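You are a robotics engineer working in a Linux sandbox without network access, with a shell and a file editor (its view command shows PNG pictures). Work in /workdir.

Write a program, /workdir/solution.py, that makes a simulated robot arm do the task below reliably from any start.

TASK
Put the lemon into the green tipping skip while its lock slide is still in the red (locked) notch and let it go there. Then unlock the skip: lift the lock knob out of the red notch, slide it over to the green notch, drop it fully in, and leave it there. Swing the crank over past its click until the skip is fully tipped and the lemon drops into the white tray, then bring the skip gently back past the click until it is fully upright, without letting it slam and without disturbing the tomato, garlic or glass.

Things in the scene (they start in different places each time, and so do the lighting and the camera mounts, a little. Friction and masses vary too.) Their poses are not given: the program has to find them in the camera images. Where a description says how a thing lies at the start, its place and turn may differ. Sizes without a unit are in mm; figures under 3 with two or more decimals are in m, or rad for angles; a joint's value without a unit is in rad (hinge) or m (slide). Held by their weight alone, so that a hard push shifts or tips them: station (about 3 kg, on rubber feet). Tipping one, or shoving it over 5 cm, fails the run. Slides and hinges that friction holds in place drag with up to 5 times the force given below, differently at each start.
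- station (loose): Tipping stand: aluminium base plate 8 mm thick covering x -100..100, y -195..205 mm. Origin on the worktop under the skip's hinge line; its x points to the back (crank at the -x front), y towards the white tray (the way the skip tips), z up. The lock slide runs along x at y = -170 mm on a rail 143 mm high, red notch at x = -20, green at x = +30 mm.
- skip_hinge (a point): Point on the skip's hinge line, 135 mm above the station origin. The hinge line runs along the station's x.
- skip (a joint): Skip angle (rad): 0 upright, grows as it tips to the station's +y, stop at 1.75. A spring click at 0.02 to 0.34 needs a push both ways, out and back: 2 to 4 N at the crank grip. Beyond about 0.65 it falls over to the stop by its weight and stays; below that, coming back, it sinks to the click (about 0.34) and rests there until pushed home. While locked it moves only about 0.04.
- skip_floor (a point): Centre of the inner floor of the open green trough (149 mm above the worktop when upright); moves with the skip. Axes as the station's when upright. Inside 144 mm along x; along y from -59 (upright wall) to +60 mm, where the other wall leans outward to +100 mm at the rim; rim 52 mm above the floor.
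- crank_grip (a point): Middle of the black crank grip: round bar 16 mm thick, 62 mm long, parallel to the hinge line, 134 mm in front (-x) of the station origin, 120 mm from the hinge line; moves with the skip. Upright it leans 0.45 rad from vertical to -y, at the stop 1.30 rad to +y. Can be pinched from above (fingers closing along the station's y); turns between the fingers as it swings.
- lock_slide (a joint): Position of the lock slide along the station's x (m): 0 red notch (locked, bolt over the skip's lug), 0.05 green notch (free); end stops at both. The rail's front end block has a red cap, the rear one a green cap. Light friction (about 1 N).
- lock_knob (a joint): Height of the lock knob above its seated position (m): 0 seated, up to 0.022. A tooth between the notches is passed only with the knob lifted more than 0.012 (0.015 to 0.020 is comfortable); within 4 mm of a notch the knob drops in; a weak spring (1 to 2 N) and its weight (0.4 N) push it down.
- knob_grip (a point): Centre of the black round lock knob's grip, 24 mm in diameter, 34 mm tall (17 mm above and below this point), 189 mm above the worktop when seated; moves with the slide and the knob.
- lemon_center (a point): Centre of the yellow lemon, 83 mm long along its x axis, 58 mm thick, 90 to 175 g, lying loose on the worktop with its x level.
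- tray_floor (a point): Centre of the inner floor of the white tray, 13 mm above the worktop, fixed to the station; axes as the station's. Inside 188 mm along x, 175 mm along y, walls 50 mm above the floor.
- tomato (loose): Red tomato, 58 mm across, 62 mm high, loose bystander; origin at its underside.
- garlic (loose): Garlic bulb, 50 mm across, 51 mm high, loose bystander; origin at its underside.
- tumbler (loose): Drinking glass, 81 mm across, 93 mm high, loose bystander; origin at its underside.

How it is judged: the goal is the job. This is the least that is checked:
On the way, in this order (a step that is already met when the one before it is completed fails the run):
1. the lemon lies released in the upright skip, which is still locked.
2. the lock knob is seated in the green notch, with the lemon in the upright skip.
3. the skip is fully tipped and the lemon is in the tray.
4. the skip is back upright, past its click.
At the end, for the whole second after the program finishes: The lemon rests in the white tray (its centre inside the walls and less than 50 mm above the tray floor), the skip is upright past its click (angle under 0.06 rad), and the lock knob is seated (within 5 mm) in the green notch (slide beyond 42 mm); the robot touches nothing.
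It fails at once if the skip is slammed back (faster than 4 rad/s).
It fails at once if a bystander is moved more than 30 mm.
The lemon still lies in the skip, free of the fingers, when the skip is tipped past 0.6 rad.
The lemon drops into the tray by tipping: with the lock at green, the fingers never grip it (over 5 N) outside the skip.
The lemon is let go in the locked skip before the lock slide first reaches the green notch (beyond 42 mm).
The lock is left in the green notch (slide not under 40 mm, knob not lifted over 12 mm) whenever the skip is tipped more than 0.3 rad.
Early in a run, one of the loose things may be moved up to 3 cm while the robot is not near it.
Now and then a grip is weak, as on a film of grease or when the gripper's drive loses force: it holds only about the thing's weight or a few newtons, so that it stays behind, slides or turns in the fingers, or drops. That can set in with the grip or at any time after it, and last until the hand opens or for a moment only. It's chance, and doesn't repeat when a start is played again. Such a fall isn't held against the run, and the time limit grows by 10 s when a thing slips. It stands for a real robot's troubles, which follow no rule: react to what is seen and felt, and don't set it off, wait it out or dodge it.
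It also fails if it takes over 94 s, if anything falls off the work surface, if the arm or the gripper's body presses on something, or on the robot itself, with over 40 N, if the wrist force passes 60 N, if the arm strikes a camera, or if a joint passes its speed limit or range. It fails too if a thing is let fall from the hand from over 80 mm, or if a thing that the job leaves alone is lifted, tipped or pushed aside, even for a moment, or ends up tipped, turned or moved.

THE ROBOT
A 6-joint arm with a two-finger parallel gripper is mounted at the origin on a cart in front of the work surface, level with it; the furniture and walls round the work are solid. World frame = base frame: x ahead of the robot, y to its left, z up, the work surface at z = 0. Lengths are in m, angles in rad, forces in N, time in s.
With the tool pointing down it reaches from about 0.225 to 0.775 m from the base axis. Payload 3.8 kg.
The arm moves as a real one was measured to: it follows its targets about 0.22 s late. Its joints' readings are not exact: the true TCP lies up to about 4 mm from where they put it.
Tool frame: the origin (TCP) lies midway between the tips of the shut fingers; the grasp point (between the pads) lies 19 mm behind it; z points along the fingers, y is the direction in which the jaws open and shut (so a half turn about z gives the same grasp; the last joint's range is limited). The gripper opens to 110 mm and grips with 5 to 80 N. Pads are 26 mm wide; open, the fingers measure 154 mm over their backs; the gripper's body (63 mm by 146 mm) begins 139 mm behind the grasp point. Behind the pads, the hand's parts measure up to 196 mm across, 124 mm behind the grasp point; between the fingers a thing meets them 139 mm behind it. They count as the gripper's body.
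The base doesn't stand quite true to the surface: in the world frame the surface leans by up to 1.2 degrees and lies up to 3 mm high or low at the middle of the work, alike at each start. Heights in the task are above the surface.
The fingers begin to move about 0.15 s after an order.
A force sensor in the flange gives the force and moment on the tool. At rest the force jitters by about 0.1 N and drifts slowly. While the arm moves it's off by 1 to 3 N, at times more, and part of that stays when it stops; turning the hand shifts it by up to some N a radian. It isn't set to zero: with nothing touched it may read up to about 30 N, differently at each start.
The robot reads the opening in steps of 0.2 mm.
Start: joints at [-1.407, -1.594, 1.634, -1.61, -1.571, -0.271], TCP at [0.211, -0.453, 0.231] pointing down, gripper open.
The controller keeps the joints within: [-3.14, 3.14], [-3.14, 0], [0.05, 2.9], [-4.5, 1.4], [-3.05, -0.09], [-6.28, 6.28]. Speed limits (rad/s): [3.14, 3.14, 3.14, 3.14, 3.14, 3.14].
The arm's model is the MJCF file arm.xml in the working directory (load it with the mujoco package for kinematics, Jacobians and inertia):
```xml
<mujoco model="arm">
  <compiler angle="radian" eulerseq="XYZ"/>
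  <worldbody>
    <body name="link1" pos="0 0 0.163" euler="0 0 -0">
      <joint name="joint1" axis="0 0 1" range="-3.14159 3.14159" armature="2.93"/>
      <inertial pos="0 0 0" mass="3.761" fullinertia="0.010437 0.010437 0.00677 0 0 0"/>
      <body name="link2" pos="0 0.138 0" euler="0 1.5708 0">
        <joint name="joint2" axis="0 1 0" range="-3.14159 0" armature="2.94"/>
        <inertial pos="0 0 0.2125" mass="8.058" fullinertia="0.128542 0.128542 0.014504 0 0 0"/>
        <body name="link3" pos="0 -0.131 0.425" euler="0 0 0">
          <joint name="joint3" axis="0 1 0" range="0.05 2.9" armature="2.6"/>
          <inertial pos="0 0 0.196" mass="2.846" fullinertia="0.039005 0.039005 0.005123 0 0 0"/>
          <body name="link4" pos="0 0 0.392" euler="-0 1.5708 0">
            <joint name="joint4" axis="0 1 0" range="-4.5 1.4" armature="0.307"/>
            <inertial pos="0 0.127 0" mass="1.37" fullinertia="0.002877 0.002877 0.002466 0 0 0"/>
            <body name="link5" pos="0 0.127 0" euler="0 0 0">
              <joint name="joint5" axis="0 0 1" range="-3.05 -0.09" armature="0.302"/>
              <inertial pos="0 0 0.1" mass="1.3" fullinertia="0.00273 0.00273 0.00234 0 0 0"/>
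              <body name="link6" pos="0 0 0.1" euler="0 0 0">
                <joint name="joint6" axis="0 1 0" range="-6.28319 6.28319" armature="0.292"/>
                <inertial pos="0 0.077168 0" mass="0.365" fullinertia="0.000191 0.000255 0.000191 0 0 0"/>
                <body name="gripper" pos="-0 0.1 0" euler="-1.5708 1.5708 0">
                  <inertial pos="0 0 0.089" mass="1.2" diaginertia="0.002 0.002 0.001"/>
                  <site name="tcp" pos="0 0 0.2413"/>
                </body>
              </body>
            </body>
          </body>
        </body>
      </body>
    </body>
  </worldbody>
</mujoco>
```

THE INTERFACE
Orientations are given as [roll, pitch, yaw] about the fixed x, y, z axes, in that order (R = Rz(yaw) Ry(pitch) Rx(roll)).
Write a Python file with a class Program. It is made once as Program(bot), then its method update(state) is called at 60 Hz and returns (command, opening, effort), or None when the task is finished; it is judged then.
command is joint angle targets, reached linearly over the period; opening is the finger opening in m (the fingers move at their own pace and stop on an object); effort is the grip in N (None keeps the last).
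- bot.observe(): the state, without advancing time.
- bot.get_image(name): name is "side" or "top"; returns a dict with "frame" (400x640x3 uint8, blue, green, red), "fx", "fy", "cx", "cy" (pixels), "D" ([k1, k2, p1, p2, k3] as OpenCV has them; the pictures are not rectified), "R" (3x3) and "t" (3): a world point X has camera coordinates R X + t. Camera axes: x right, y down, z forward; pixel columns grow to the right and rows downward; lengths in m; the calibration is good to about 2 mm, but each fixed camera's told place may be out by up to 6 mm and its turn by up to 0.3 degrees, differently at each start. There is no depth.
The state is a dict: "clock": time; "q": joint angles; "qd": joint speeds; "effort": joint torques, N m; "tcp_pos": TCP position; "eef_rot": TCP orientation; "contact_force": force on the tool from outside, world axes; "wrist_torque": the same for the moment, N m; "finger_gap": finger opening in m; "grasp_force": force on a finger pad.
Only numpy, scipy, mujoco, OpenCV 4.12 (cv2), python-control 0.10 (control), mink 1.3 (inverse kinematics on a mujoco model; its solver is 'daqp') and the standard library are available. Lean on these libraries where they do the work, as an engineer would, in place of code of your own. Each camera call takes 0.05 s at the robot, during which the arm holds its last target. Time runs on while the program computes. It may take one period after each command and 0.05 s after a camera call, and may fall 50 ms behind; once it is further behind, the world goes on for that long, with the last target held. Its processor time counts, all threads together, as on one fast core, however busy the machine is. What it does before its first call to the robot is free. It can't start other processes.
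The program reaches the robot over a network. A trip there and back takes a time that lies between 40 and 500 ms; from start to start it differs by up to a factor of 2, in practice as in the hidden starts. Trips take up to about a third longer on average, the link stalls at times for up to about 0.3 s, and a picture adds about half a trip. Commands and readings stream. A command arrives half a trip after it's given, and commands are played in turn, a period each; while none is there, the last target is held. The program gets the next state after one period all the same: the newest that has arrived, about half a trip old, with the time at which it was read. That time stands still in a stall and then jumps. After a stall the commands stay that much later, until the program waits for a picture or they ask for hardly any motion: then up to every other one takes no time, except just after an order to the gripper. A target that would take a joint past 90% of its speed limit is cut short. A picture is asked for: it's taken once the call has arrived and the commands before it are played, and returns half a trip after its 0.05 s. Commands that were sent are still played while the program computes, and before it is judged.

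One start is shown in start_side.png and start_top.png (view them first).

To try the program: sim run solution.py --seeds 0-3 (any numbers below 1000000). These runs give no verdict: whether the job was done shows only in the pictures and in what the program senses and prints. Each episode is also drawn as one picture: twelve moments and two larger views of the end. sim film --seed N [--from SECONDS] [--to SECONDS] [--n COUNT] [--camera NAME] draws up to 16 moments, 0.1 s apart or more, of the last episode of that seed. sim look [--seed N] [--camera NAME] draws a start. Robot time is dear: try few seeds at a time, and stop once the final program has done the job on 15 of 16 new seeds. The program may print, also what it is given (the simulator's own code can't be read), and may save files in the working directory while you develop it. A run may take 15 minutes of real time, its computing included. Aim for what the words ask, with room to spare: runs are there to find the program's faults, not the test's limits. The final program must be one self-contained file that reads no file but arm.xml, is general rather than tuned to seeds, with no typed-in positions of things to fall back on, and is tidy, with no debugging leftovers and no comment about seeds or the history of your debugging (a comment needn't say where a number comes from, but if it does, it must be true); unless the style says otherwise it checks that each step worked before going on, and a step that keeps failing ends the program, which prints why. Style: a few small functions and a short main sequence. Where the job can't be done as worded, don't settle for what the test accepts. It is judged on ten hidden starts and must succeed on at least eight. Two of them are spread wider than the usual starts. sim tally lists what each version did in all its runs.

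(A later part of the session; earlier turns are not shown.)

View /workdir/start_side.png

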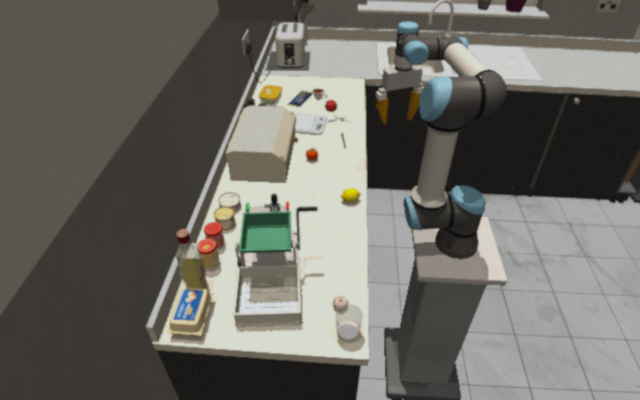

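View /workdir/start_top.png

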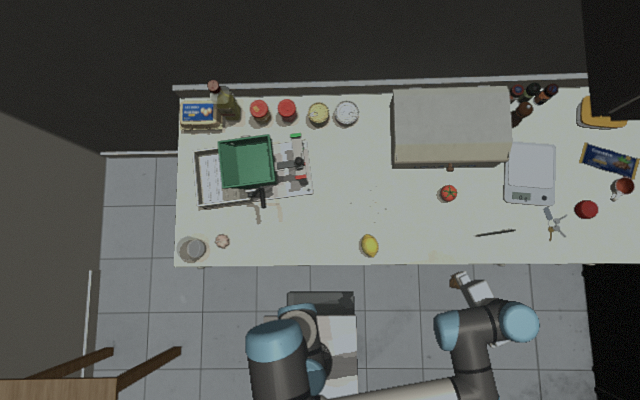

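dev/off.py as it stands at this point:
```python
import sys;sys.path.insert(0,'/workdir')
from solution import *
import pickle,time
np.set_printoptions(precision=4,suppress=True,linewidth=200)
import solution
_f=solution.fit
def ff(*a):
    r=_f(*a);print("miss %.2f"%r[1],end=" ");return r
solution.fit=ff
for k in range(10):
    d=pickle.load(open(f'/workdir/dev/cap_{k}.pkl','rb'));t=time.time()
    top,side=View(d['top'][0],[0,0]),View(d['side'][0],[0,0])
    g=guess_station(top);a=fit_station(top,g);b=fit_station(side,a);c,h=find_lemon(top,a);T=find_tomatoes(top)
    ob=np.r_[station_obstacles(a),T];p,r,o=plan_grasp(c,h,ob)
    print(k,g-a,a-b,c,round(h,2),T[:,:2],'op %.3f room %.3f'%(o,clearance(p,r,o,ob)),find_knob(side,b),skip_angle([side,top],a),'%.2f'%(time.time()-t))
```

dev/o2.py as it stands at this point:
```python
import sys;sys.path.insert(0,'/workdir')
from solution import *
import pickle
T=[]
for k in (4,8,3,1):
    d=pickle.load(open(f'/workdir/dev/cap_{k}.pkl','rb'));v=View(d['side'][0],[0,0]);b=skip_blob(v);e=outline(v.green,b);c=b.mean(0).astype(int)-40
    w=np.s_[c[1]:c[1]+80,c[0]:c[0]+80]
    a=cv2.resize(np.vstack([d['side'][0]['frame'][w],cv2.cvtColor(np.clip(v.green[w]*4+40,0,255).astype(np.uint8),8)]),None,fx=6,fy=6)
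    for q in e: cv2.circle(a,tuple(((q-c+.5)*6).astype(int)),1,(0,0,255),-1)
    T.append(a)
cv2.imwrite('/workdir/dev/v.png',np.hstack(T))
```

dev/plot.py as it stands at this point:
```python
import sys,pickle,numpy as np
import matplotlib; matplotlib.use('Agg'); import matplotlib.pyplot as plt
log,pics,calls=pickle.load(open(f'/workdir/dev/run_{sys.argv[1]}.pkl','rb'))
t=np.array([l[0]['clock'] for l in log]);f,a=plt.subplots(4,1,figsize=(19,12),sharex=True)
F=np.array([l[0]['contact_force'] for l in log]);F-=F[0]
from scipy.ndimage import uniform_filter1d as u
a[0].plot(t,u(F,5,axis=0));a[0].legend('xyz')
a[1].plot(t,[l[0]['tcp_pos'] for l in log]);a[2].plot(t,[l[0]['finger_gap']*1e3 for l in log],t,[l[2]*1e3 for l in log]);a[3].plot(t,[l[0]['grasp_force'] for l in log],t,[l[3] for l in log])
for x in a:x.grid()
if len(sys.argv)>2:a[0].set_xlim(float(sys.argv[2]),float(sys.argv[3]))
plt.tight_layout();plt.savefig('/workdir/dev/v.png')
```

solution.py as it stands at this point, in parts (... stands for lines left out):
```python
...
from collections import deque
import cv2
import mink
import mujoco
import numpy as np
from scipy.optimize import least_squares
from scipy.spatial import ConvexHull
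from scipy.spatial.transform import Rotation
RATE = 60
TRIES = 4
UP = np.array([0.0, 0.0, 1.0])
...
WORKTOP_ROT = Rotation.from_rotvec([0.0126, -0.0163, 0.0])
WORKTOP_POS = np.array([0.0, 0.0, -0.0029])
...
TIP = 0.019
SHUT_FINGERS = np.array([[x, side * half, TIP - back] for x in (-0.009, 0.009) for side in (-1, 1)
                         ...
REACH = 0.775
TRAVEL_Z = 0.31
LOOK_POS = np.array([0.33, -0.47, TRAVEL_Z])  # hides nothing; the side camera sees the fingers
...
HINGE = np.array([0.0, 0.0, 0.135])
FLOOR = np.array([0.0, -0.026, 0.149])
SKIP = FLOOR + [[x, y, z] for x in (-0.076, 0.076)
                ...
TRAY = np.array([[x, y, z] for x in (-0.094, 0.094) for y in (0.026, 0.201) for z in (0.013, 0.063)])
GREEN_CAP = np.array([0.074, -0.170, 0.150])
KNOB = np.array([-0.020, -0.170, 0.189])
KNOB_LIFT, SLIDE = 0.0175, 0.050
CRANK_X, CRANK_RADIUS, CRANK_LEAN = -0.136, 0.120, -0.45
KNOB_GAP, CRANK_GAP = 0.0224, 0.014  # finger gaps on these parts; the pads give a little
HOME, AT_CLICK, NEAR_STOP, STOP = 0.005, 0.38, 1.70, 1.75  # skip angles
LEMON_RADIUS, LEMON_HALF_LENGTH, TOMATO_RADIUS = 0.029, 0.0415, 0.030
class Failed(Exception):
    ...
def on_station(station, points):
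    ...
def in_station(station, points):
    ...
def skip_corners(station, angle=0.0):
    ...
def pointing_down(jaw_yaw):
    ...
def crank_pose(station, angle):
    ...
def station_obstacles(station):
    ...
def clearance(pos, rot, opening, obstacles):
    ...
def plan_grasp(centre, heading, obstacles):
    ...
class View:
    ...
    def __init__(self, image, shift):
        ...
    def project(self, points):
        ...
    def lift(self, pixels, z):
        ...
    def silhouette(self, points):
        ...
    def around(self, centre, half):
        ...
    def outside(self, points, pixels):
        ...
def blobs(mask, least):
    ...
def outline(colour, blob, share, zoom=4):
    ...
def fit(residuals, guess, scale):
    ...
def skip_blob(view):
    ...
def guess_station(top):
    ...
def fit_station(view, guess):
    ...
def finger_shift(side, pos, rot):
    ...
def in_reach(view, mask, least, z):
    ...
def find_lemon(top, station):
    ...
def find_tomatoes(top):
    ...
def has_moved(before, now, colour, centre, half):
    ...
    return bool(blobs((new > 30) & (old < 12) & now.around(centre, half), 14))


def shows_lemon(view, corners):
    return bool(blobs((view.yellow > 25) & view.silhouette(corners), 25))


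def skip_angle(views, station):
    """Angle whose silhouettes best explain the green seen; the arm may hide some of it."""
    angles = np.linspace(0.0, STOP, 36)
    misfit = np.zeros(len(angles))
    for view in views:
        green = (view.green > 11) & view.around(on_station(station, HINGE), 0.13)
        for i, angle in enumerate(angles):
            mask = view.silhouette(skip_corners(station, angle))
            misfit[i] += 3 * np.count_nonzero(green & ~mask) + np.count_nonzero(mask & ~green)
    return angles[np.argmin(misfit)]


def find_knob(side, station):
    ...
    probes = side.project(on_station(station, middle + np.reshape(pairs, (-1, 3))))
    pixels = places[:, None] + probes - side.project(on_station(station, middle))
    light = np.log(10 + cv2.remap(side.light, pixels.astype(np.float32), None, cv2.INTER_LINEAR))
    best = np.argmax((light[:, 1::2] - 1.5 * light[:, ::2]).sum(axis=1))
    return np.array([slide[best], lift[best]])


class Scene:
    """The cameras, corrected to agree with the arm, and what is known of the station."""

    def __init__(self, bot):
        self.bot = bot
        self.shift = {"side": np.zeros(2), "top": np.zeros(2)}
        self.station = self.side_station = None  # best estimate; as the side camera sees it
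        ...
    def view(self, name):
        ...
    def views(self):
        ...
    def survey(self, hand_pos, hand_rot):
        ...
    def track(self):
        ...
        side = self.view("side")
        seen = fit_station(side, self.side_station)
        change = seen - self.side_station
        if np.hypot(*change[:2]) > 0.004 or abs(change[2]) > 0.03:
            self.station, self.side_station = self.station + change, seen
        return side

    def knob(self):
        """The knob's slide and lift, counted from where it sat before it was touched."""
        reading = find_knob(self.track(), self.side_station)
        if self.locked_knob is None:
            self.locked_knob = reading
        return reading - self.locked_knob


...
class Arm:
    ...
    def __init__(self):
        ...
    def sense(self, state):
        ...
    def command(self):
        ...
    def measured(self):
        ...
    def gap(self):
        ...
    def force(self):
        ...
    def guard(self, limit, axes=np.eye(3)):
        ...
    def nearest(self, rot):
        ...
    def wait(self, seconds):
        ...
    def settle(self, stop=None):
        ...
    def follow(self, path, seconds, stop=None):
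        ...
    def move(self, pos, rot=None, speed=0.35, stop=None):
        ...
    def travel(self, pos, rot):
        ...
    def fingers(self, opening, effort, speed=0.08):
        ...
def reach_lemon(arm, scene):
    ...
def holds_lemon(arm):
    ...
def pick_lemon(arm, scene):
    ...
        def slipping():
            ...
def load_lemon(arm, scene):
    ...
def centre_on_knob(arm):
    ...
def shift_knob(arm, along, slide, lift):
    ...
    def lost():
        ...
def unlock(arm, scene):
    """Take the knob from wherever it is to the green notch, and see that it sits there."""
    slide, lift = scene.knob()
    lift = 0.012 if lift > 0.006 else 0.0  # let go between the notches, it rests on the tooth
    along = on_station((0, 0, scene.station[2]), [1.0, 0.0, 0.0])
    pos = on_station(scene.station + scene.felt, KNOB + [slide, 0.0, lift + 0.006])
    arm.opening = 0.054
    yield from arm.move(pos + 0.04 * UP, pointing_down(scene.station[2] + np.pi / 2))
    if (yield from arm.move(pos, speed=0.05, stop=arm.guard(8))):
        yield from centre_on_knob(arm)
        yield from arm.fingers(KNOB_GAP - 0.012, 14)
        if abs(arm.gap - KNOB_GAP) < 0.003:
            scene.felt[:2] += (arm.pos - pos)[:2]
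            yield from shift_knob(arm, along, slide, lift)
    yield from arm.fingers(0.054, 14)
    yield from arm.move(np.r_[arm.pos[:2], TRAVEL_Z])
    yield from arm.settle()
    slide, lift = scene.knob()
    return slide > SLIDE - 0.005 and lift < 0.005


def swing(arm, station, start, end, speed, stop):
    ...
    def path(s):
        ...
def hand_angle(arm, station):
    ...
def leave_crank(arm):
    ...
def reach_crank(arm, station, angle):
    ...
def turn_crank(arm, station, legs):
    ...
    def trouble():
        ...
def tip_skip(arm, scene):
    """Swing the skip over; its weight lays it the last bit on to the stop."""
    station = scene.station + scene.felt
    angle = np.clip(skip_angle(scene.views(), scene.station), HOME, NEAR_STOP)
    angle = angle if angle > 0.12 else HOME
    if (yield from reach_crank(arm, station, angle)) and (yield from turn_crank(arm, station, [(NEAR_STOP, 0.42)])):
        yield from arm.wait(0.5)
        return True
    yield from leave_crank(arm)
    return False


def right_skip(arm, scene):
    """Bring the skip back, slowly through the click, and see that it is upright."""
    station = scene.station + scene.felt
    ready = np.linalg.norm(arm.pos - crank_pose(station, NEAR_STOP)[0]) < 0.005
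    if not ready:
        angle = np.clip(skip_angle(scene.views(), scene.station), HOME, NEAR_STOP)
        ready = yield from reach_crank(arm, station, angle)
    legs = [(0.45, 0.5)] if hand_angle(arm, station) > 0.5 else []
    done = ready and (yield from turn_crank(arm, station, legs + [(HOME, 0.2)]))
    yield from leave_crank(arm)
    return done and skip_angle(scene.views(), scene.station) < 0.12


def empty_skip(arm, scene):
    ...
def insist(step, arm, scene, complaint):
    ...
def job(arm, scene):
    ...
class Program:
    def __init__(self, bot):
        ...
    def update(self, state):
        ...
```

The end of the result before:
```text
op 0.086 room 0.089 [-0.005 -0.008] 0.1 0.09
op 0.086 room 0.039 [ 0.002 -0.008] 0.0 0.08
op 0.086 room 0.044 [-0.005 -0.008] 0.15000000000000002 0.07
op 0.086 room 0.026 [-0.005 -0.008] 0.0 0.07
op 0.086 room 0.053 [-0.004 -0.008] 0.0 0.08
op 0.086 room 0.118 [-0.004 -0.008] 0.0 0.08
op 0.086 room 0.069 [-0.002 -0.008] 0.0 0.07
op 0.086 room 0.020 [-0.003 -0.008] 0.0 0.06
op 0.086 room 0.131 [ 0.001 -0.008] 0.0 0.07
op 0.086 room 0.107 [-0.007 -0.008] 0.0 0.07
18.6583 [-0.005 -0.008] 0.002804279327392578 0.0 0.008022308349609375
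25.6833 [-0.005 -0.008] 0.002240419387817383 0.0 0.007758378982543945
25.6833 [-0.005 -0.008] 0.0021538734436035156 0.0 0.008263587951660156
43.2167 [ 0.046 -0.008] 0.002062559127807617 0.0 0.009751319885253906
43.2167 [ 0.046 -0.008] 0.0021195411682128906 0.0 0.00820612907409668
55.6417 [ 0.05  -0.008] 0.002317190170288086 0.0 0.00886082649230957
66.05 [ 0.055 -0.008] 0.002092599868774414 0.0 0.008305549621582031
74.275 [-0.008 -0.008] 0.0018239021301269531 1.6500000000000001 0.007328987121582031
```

```bash
cd /workdir; python - <<'E'
s=open('solution.py').read()
def between(a,b,new):
    global s
    i=s.index(a); j=s.index(b,i) if b else len(s); s=s[:i]+new+s[j:]
between('def skip_angle','class Scene','''def skip_angle(views, stations):
    """Angle whose silhouettes best explain the green seen; the arm may hide some of it."""
    angles = np.linspace(0.0, STOP, 36)
    misfit = np.zeros(len(angles))
    for view, station in zip(views, stations):
        green = (view.green > 11) & view.around(on_station(station, HINGE), 0.13)
        for i, angle in enumerate(angles):
            mask = view.silhouette(skip_corners(station, angle))
            misfit[i] += 3 * np.count_nonzero(green & ~mask) + np.count_nonzero(mask & ~green)
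    return angles[np.argmin(misfit)]


def find_knob(side, station):
    """Slide position of the black knob, and the height at which its upper edge shows."""
    def light(x, z):
        x, z = np.meshgrid(x, z)
        points = on_station(station, KNOB + np.c_[x.ravel(), np.zeros(x.size), z.ravel()])
        pixels = side.project(points).reshape(*x.shape, 2).astype(np.float32)
        return np.log(20 + cv2.remap(side.light, pixels, None, cv2.INTER_CUBIC).clip(0))

    slides, heights = np.arange(-0.010, 0.060, 0.001), np.arange(0.016, 0.050, 0.001)
    left, middle, right = (light(slides + x, [0.008, 0.012, 0.016, 0.020]).mean(axis=0) for x in (-0.007, 0, 0.007))
    slide = slides[np.argmin(left + middle + right)]
    across = slide + np.array([-0.003, 0.0, 0.003])
    rise = light(across, heights + 0.004) - light(across, heights - 0.004)
    return np.array([slide, heights[np.argmax(rise.mean(axis=1))]])


''')
s=s.replace('''    def knob(self):''','''    def angle(self):
        """The skip's angle, as far as the crank is ever driven."""
        return np.clip(skip_angle(self.views(), (self.side_station, self.station)), HOME, NEAR_STOP)

    def knob(self):''')
s=s.replace("np.clip(skip_angle(scene.views(), scene.station), HOME, NEAR_STOP)","scene.angle()").replace("skip_angle(scene.views(), scene.station) < 0.12","scene.angle() < 0.12")
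open('solution.py','w').write(s)
E
sed -i "s/skip_angle(\[side,top\],a)/skip_angle([side,top],[b,a])/" dev/off.py; python dev/off.py | sed 's/.*op/op/'
python - <<'E'
from solution import *
import pickle,time
log,pics,calls=pickle.load(open('dev/run_0.pkl','rb'))
st=np.array([0.6526,0.0339,-0.204])
for n,s,i in pics[8:]:
    if n=='side': v=View(i,[.98,1.98]); print(s['clock'],find_knob(v,st),skip_angle([v],[st]))
E
```

```text
op 0.086 room 0.089 [-0.004  0.016] 0.0 0.07
op 0.086 room 0.039 [-0.     0.016] 0.0 0.07
op 0.086 room 0.044 [0.037 0.032] 0.0 0.06
op 0.086 room 0.026 [0.029 0.04 ] 0.0 0.06
op 0.086 room 0.053 [-0.003  0.016] 0.0 0.06
op 0.086 room 0.118 [-0.004  0.017] 0.0 0.08
op 0.086 room 0.069 [0.001 0.019] 0.0 0.06
op 0.086 room 0.020 [-0.006  0.016] 0.0 0.06
op 0.086 room 0.131 [0.001 0.016] 0.0 0.07
op 0.086 room 0.107 [-0.01   0.016] 0.0 0.07
18.6583 [-0.004  0.016] 0.0
25.6833 [-0.004  0.016] 0.0
25.6833 [-0.004  0.016] 0.0
43.2167 [0.042 0.016] 0.0
43.2167 [0.045 0.016] 0.0
55.6417 [0.048 0.016] 0.0
66.05 [0.048 0.04 ] 0.0
74.275 [-0.01   0.021] 1.6500000000000001
```

```bash
cd /workdir; cat > dev/o3.py <<'E'
import sys;sys.path.insert(0,'/workdir')
from solution import *
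import pickle
T=[]
def patch(v,fr,st):
    x,z=np.meshgrid(np.arange(-.04,.09,.0004),np.arange(.06,-.04,-.0004))
    px=v.project(on_station(st,KNOB+np.c_[x.ravel(),0*x.ravel(),z.ravel()])).reshape(*x.shape,2).astype(np.float32)
    a=cv2.remap(fr,px,None,cv2.INTER_CUBIC)
    for zz in(.017,0,-.017): cv2.line(a,(0,int((.06-zz)/.0004)),(40,int((.06-zz)/.0004)),(255,0,0))
    s,h=find_knob(v,st);cv2.circle(a,(int((s+.04)/.0004),int((.06-h)/.0004)),3,(255,0,255),-1);return a
for k in range(10):
    d=pickle.load(open(f'/workdir/dev/cap_{k}.pkl','rb'));top,v=View(d['top'][0],[0,0]),View(d['side'][0],[0,0])
    T.append(patch(v,d['side'][0]['frame'],fit_station(v,guess_station(top))))
log,pics,calls=pickle.load(open('dev/run_0.pkl','rb'))
for n,s,i in pics[9:14]: T.append(patch(View(i,[.98,1.98]),i['frame'],np.array([0.6526,0.0339,-0.204])))
cv2.imwrite('/workdir/dev/v.png',np.vstack([np.hstack(T[i:i+5]) for i in (0,5,10)]))
E
python dev/o3.py
```

View /workdir/dev/v.png

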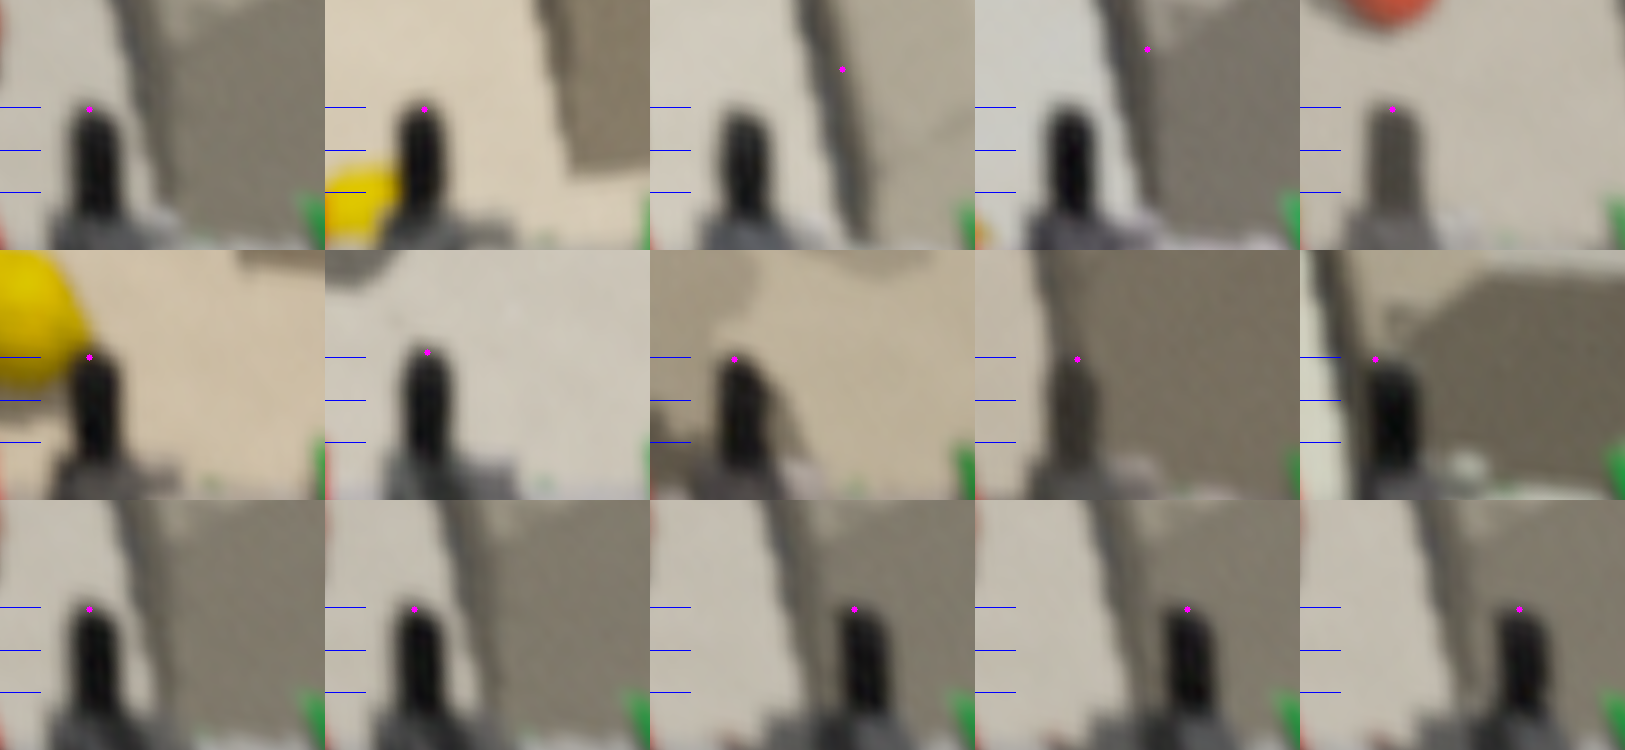

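```bash
cd /workdir; python - <<'E'
s=open('solution.py').read()
s=s.replace("np.arange(0.016, 0.050, 0.001)","np.arange(0.006, 0.038, 0.001)").replace("[0.008, 0.012, 0.016, 0.020]).mean(axis=0) for x in (-0.007, 0, 0.007)","[-0.008, -0.003, 0.002, 0.007]).mean(axis=0) for x in (-0.005, 0, 0.005)")
s=s.replace('''    rise = light(across, heights + 0.004) - light(across, heights - 0.004)
    return np.array([slide, heights[np.argmax(rise.mean(axis=1))]])''','''    rise = (light(across, heights + 0.004) - light(across, heights - 0.004)).mean(axis=1)
    return np.array([slide, heights[np.argmax(rise > 0.6 * rise.max())]])''')
s=s.replace("and lift < 0.005","and lift < 0.007").replace("lift > 0.006 else","lift >= 0.007 else")
open('solution.py','w').write(s)
E
python dev/off.py | sed 's/.*op/op/'; sim run dev/wrap.py --seeds 1-2; python dev/plot.py 1
```

View /workdir/dev/v.png

```text
op 0.086 room 0.089 [-0.002  0.009] 0.0 0.08
op 0.086 room 0.039 [-0.001  0.009] 0.0 0.07
op 0.086 room 0.044 [-0.003  0.009] 0.0 0.06
op 0.086 room 0.026 [-0.002  0.01 ] 0.0 0.07
op 0.086 room 0.053 [-0.002  0.012] 0.0 0.07
op 0.086 room 0.118 [-0.002  0.013] 0.0 0.08
op 0.086 room 0.069 [0.001 0.013] 0.0 0.07
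op 0.086 room 0.020 [-0.002  0.01 ] 0.0 0.06
op 0.086 room 0.131 [-0.001  0.011] 0.0 0.07
op 0.086 room 0.107 [-0.004  0.007] 0.0 0.06
seed 1: ran (65.31 s, 0.06 s of it while the program computed)
  peaks (forces smoothed over 0.04 s; joint_speed as a share of its limit): {'wrist_N': 12.6, 'joint_speed': 0.55}
  printed:
    something has moved; looking again
    done: lemon in the tray, skip upright, knob in the green notch
    saved 1
    1.7 finger_shift [ 1.2808 -0.4983]; 1.7 fit_station [0.5445 0.08   0.1996]; 1.7 fit_station [0.5497 0.0718 0.2102]; 1.7 find_lemon [ 0.5526 -0.2529  0.029 ]; 1.7 find_tomatoes [[ 0.5719 -0.5245  0.03    0.03  ]]; 4.9 has_moved True; 8.1 finger_shift [ 1.3073 -0.6389]; 8.1 fit_station [0.5445 0.08   0.1992]; 8.1 fit_station [0.5503 0.0726 0.1976]; 8.1 find_lemon [ 0.5442 -0.2704  0.029 ]; 8.1 find_tomatoes [[ 0.5723 -0.5241  0.03    0.03  ]]; 20.0 fit_station [0.5508 0.073  0.1934]; 26.7 shows_lemon True; 26.7 fit_station [0.5505 0.0735 0.1978]; 26.7 find_knob [0.001 0.01 ]; 42.2 fit_station [0.5507 0.0732 0.206 ]; 42.2 find_knob [0.051 0.01 ]; 42.2 skip_angle 0.0; 63.5 skip_angle 0.0; 63.5 shows_lemon False; 63.5 shows_lemon True
seed 2: ran (63.22 s, 0.05 s of it while the program computed)
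  peaks (forces smoothed over 0.04 s; joint_speed as a share of its limit): {'wrist_N': 15.63, 'joint_speed': 0.62}
  printed:
    something has moved; looking again
    done: lemon in the tray, skip upright, knob in the green notch
    saved 2
    1.7 finger_shift [-1.9328  2.7575]; 1.7 fit_station [ 0.6453 -0.0311 -0.1783]; 1.7 fit_station [ 0.6418 -0.0339 -0.171 ]; 1.7 find_lemon [ 0.4207 -0.1706  0.029 ]; 1.7 find_tomatoes [[ 0.5425 -0.4348  0.03    0.03  ]]; 4.7 has_moved True; 7.8 finger_shift [-1.9497  2.7227]; 7.8 fit_station [ 0.655  -0.0032 -0.1774]; 7.8 fit_station [ 0.651  -0.0063 -0.1709]; 7.8 find_lemon [ 0.4204 -0.1707  0.029 ]; 7.8 find_tomatoes [[ 0.542  -0.4351  0.03    0.03  ]]; 19.5 fit_station [ 0.651  -0.0059 -0.1729]; 26.2 shows_lemon True; 26.2 fit_station [ 0.6508 -0.0064 -0.1722]; 26.2 find_knob [-0.004  0.01 ]; 39.9 fit_station [ 0.6509 -0.0063 -0.1785]; 39.9 find_knob [0.046 0.01 ]; 39.9 skip_angle 0.0; 61.5 skip_angle 0.0; 61.5 shows_lemon False; 61.5 shows_lemon True
seed 1 drawn, picture: /workdir/pics/film_14_1.png
seed 2 drawn, picture: /workdir/pics/film_14_2.png
2 run
```

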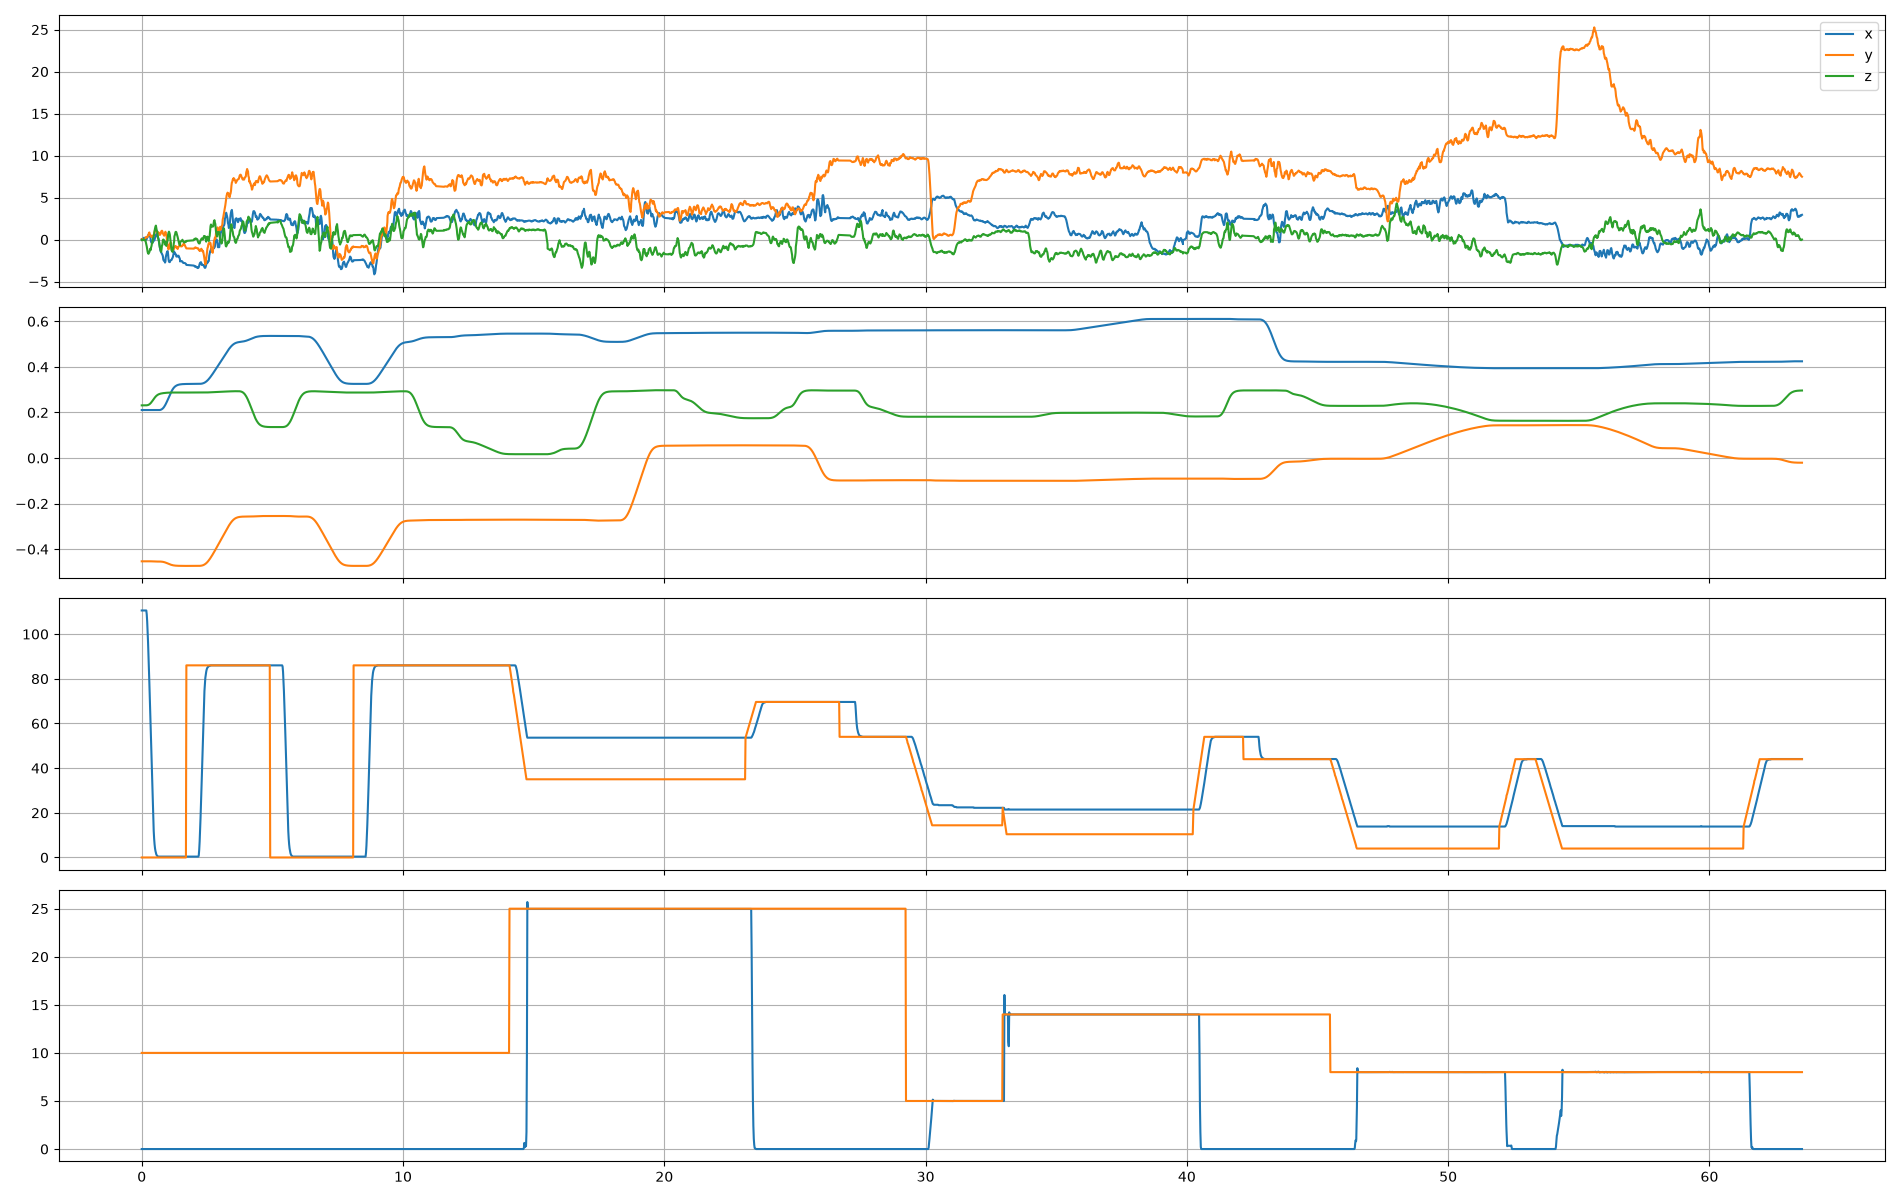

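```bash
cd /workdir; sim film --seed 1 --from 47 --to 63 --n 16 --camera side; python dev/plot.py 2; cat > dev/reach.py <<'E'
import sys,os;sys.path.insert(0,'/workdir');os.chdir('/workdir')
from solution import *
import solution,pickle,itertools
st0=pickle.load(open('dev/cap_0.pkl','rb'))['st']
for x,y,yaw in itertools.product((.5,.62,.68,.72),(-.07,.18,.24),(-.33,0,.33)):
    a=Arm();a.sense(st0);S=np.array([x,y,yaw]);Q=[];E=[]
    def run(g):
        for _ in g:
            Q.append(a.command()[0].copy()); E.append(np.linalg.norm(a.task.compute_error(a.ik)))
    run(a.travel(LOOK_POS,pointing_down(0)))
    run(a.travel(on_station(S,FLOOR),pointing_down(yaw+.78)));run(a.travel(on_station(S,KNOB+[.05,0,0]),pointing_down(yaw+1.57)))
    p,r=crank_pose(S,0);run(a.travel(p,r));run(a.move(p));run(swing(a,S,0,1.75,.5,None));run(a.move(a.pos+a.rot.apply(-.07*UP)));run(a.travel(p,r))
    Q=np.array(Q);v=abs(np.diff(Q,axis=0)).max()*60
    if Q[:,2].min()<.7 or v>2 or max(E)>1e-4: print(S,'q3min %.2f q5 %.2f..%.2f vmax %.2f err %.4f'%(Q[:,2].min(),Q[:,4].min(),Q[:,4].max(),v,max(E)))
E
python dev/reach.py
```

View /workdir/pics/film_14_2.png

View /workdir/dev/v.png

```text
picture: /workdir/pics/part_0_1.png
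[ 0.5  -0.07 -0.33] q3min 1.28 q5 -2.13..-1.34 vmax 2.18 err 0.0000
[ 0.5  -0.07  0.  ] q3min 1.27 q5 -2.24..-1.39 vmax 2.22 err 0.0000
[ 0.5  -0.07  0.33] q3min 1.13 q5 -2.28..-1.45 vmax 2.35 err 0.0000
[ 0.5   0.18 -0.33] q3min 0.42 q5 -1.94..-1.31 vmax 2.35 err 0.0000
[0.5  0.18 0.33] q3min 1.26 q5 -2.21..-1.36 vmax 2.06 err 0.0000
[ 0.5   0.24 -0.33] q3min 0.05 q5 -1.91..-1.33 vmax 14.33 err 0.0227
[ 0.62 -0.07  0.33] q3min 0.62 q5 -2.28..-1.42 vmax 1.84 err 0.0000
[ 0.62  0.18 -0.33] q3min 0.05 q5 -1.99..-1.32 vmax 12.52 err 0.0482
[ 0.62  0.24 -0.33] q3min 0.05 q5 -1.96..-1.33 vmax 19.43 err 0.0854
[0.62 0.24 0.  ] q3min 0.29 q5 -2.10..-1.31 vmax 2.17 err 0.0000
[ 0.68 -0.07 -0.33] q3min 0.66 q5 -2.16..-1.31 vmax 1.84 err 0.0000
[ 0.68 -0.07  0.  ] q3min 0.53 q5 -2.26..-1.35 vmax 1.84 err 0.0000
[ 0.68 -0.07  0.33] q3min 0.05 q5 -2.27..-1.41 vmax 4.33 err 0.0086
[ 0.68  0.18 -0.33] q3min 0.05 q5 -2.02..-1.32 vmax 10.79 err 0.0841
[0.68 0.18 0.  ] q3min 0.43 q5 -2.15..-1.31 vmax 1.84 err 0.0000
[0.68 0.18 0.33] q3min 0.41 q5 -2.26..-1.35 vmax 1.84 err 0.0000
[ 0.68  0.24 -0.33] q3min 0.05 q5 -1.99..-1.33 vmax 9.06 err 0.1200
[0.68 0.24 0.  ] q3min 0.05 q5 -2.13..-1.31 vmax 10.43 err 0.0211
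[0.68 0.24 0.33] q3min 0.37 q5 -2.24..-1.33 vmax 1.84 err 0.0000
[ 0.72 -0.07 -0.33] q3min 0.37 q5 -2.16..-1.31 vmax 1.84 err 0.0000
[ 0.72 -0.07  0.  ] q3min 0.05 q5 -2.26..-1.34 vmax 3.17 err 0.0029
[ 0.72 -0.07  0.33] q3min 0.05 q5 -2.27..-1.40 vmax 7.71 err 0.0390
[ 0.72  0.18 -0.33] q3min 0.05 q5 -2.03..-1.32 vmax 17.81 err 0.1090
[0.72 0.18 0.  ] q3min 0.05 q5 -2.17..-1.31 vmax 4.25 err 0.0045
[0.72 0.18 0.33] q3min 0.05 q5 -2.27..-1.34 vmax 6.55 err 0.0152
[ 0.72  0.24 -0.33] q3min 0.05 q5 -2.00..-1.33 vmax 11.18 err 0.1441
[0.72 0.24 0.  ] q3min 0.05 q5 -2.14..-1.31 vmax 10.21 err 0.0419
[0.72 0.24 0.33] q3min 0.05 q5 -2.25..-1.33 vmax 4.87 err 0.0185
```

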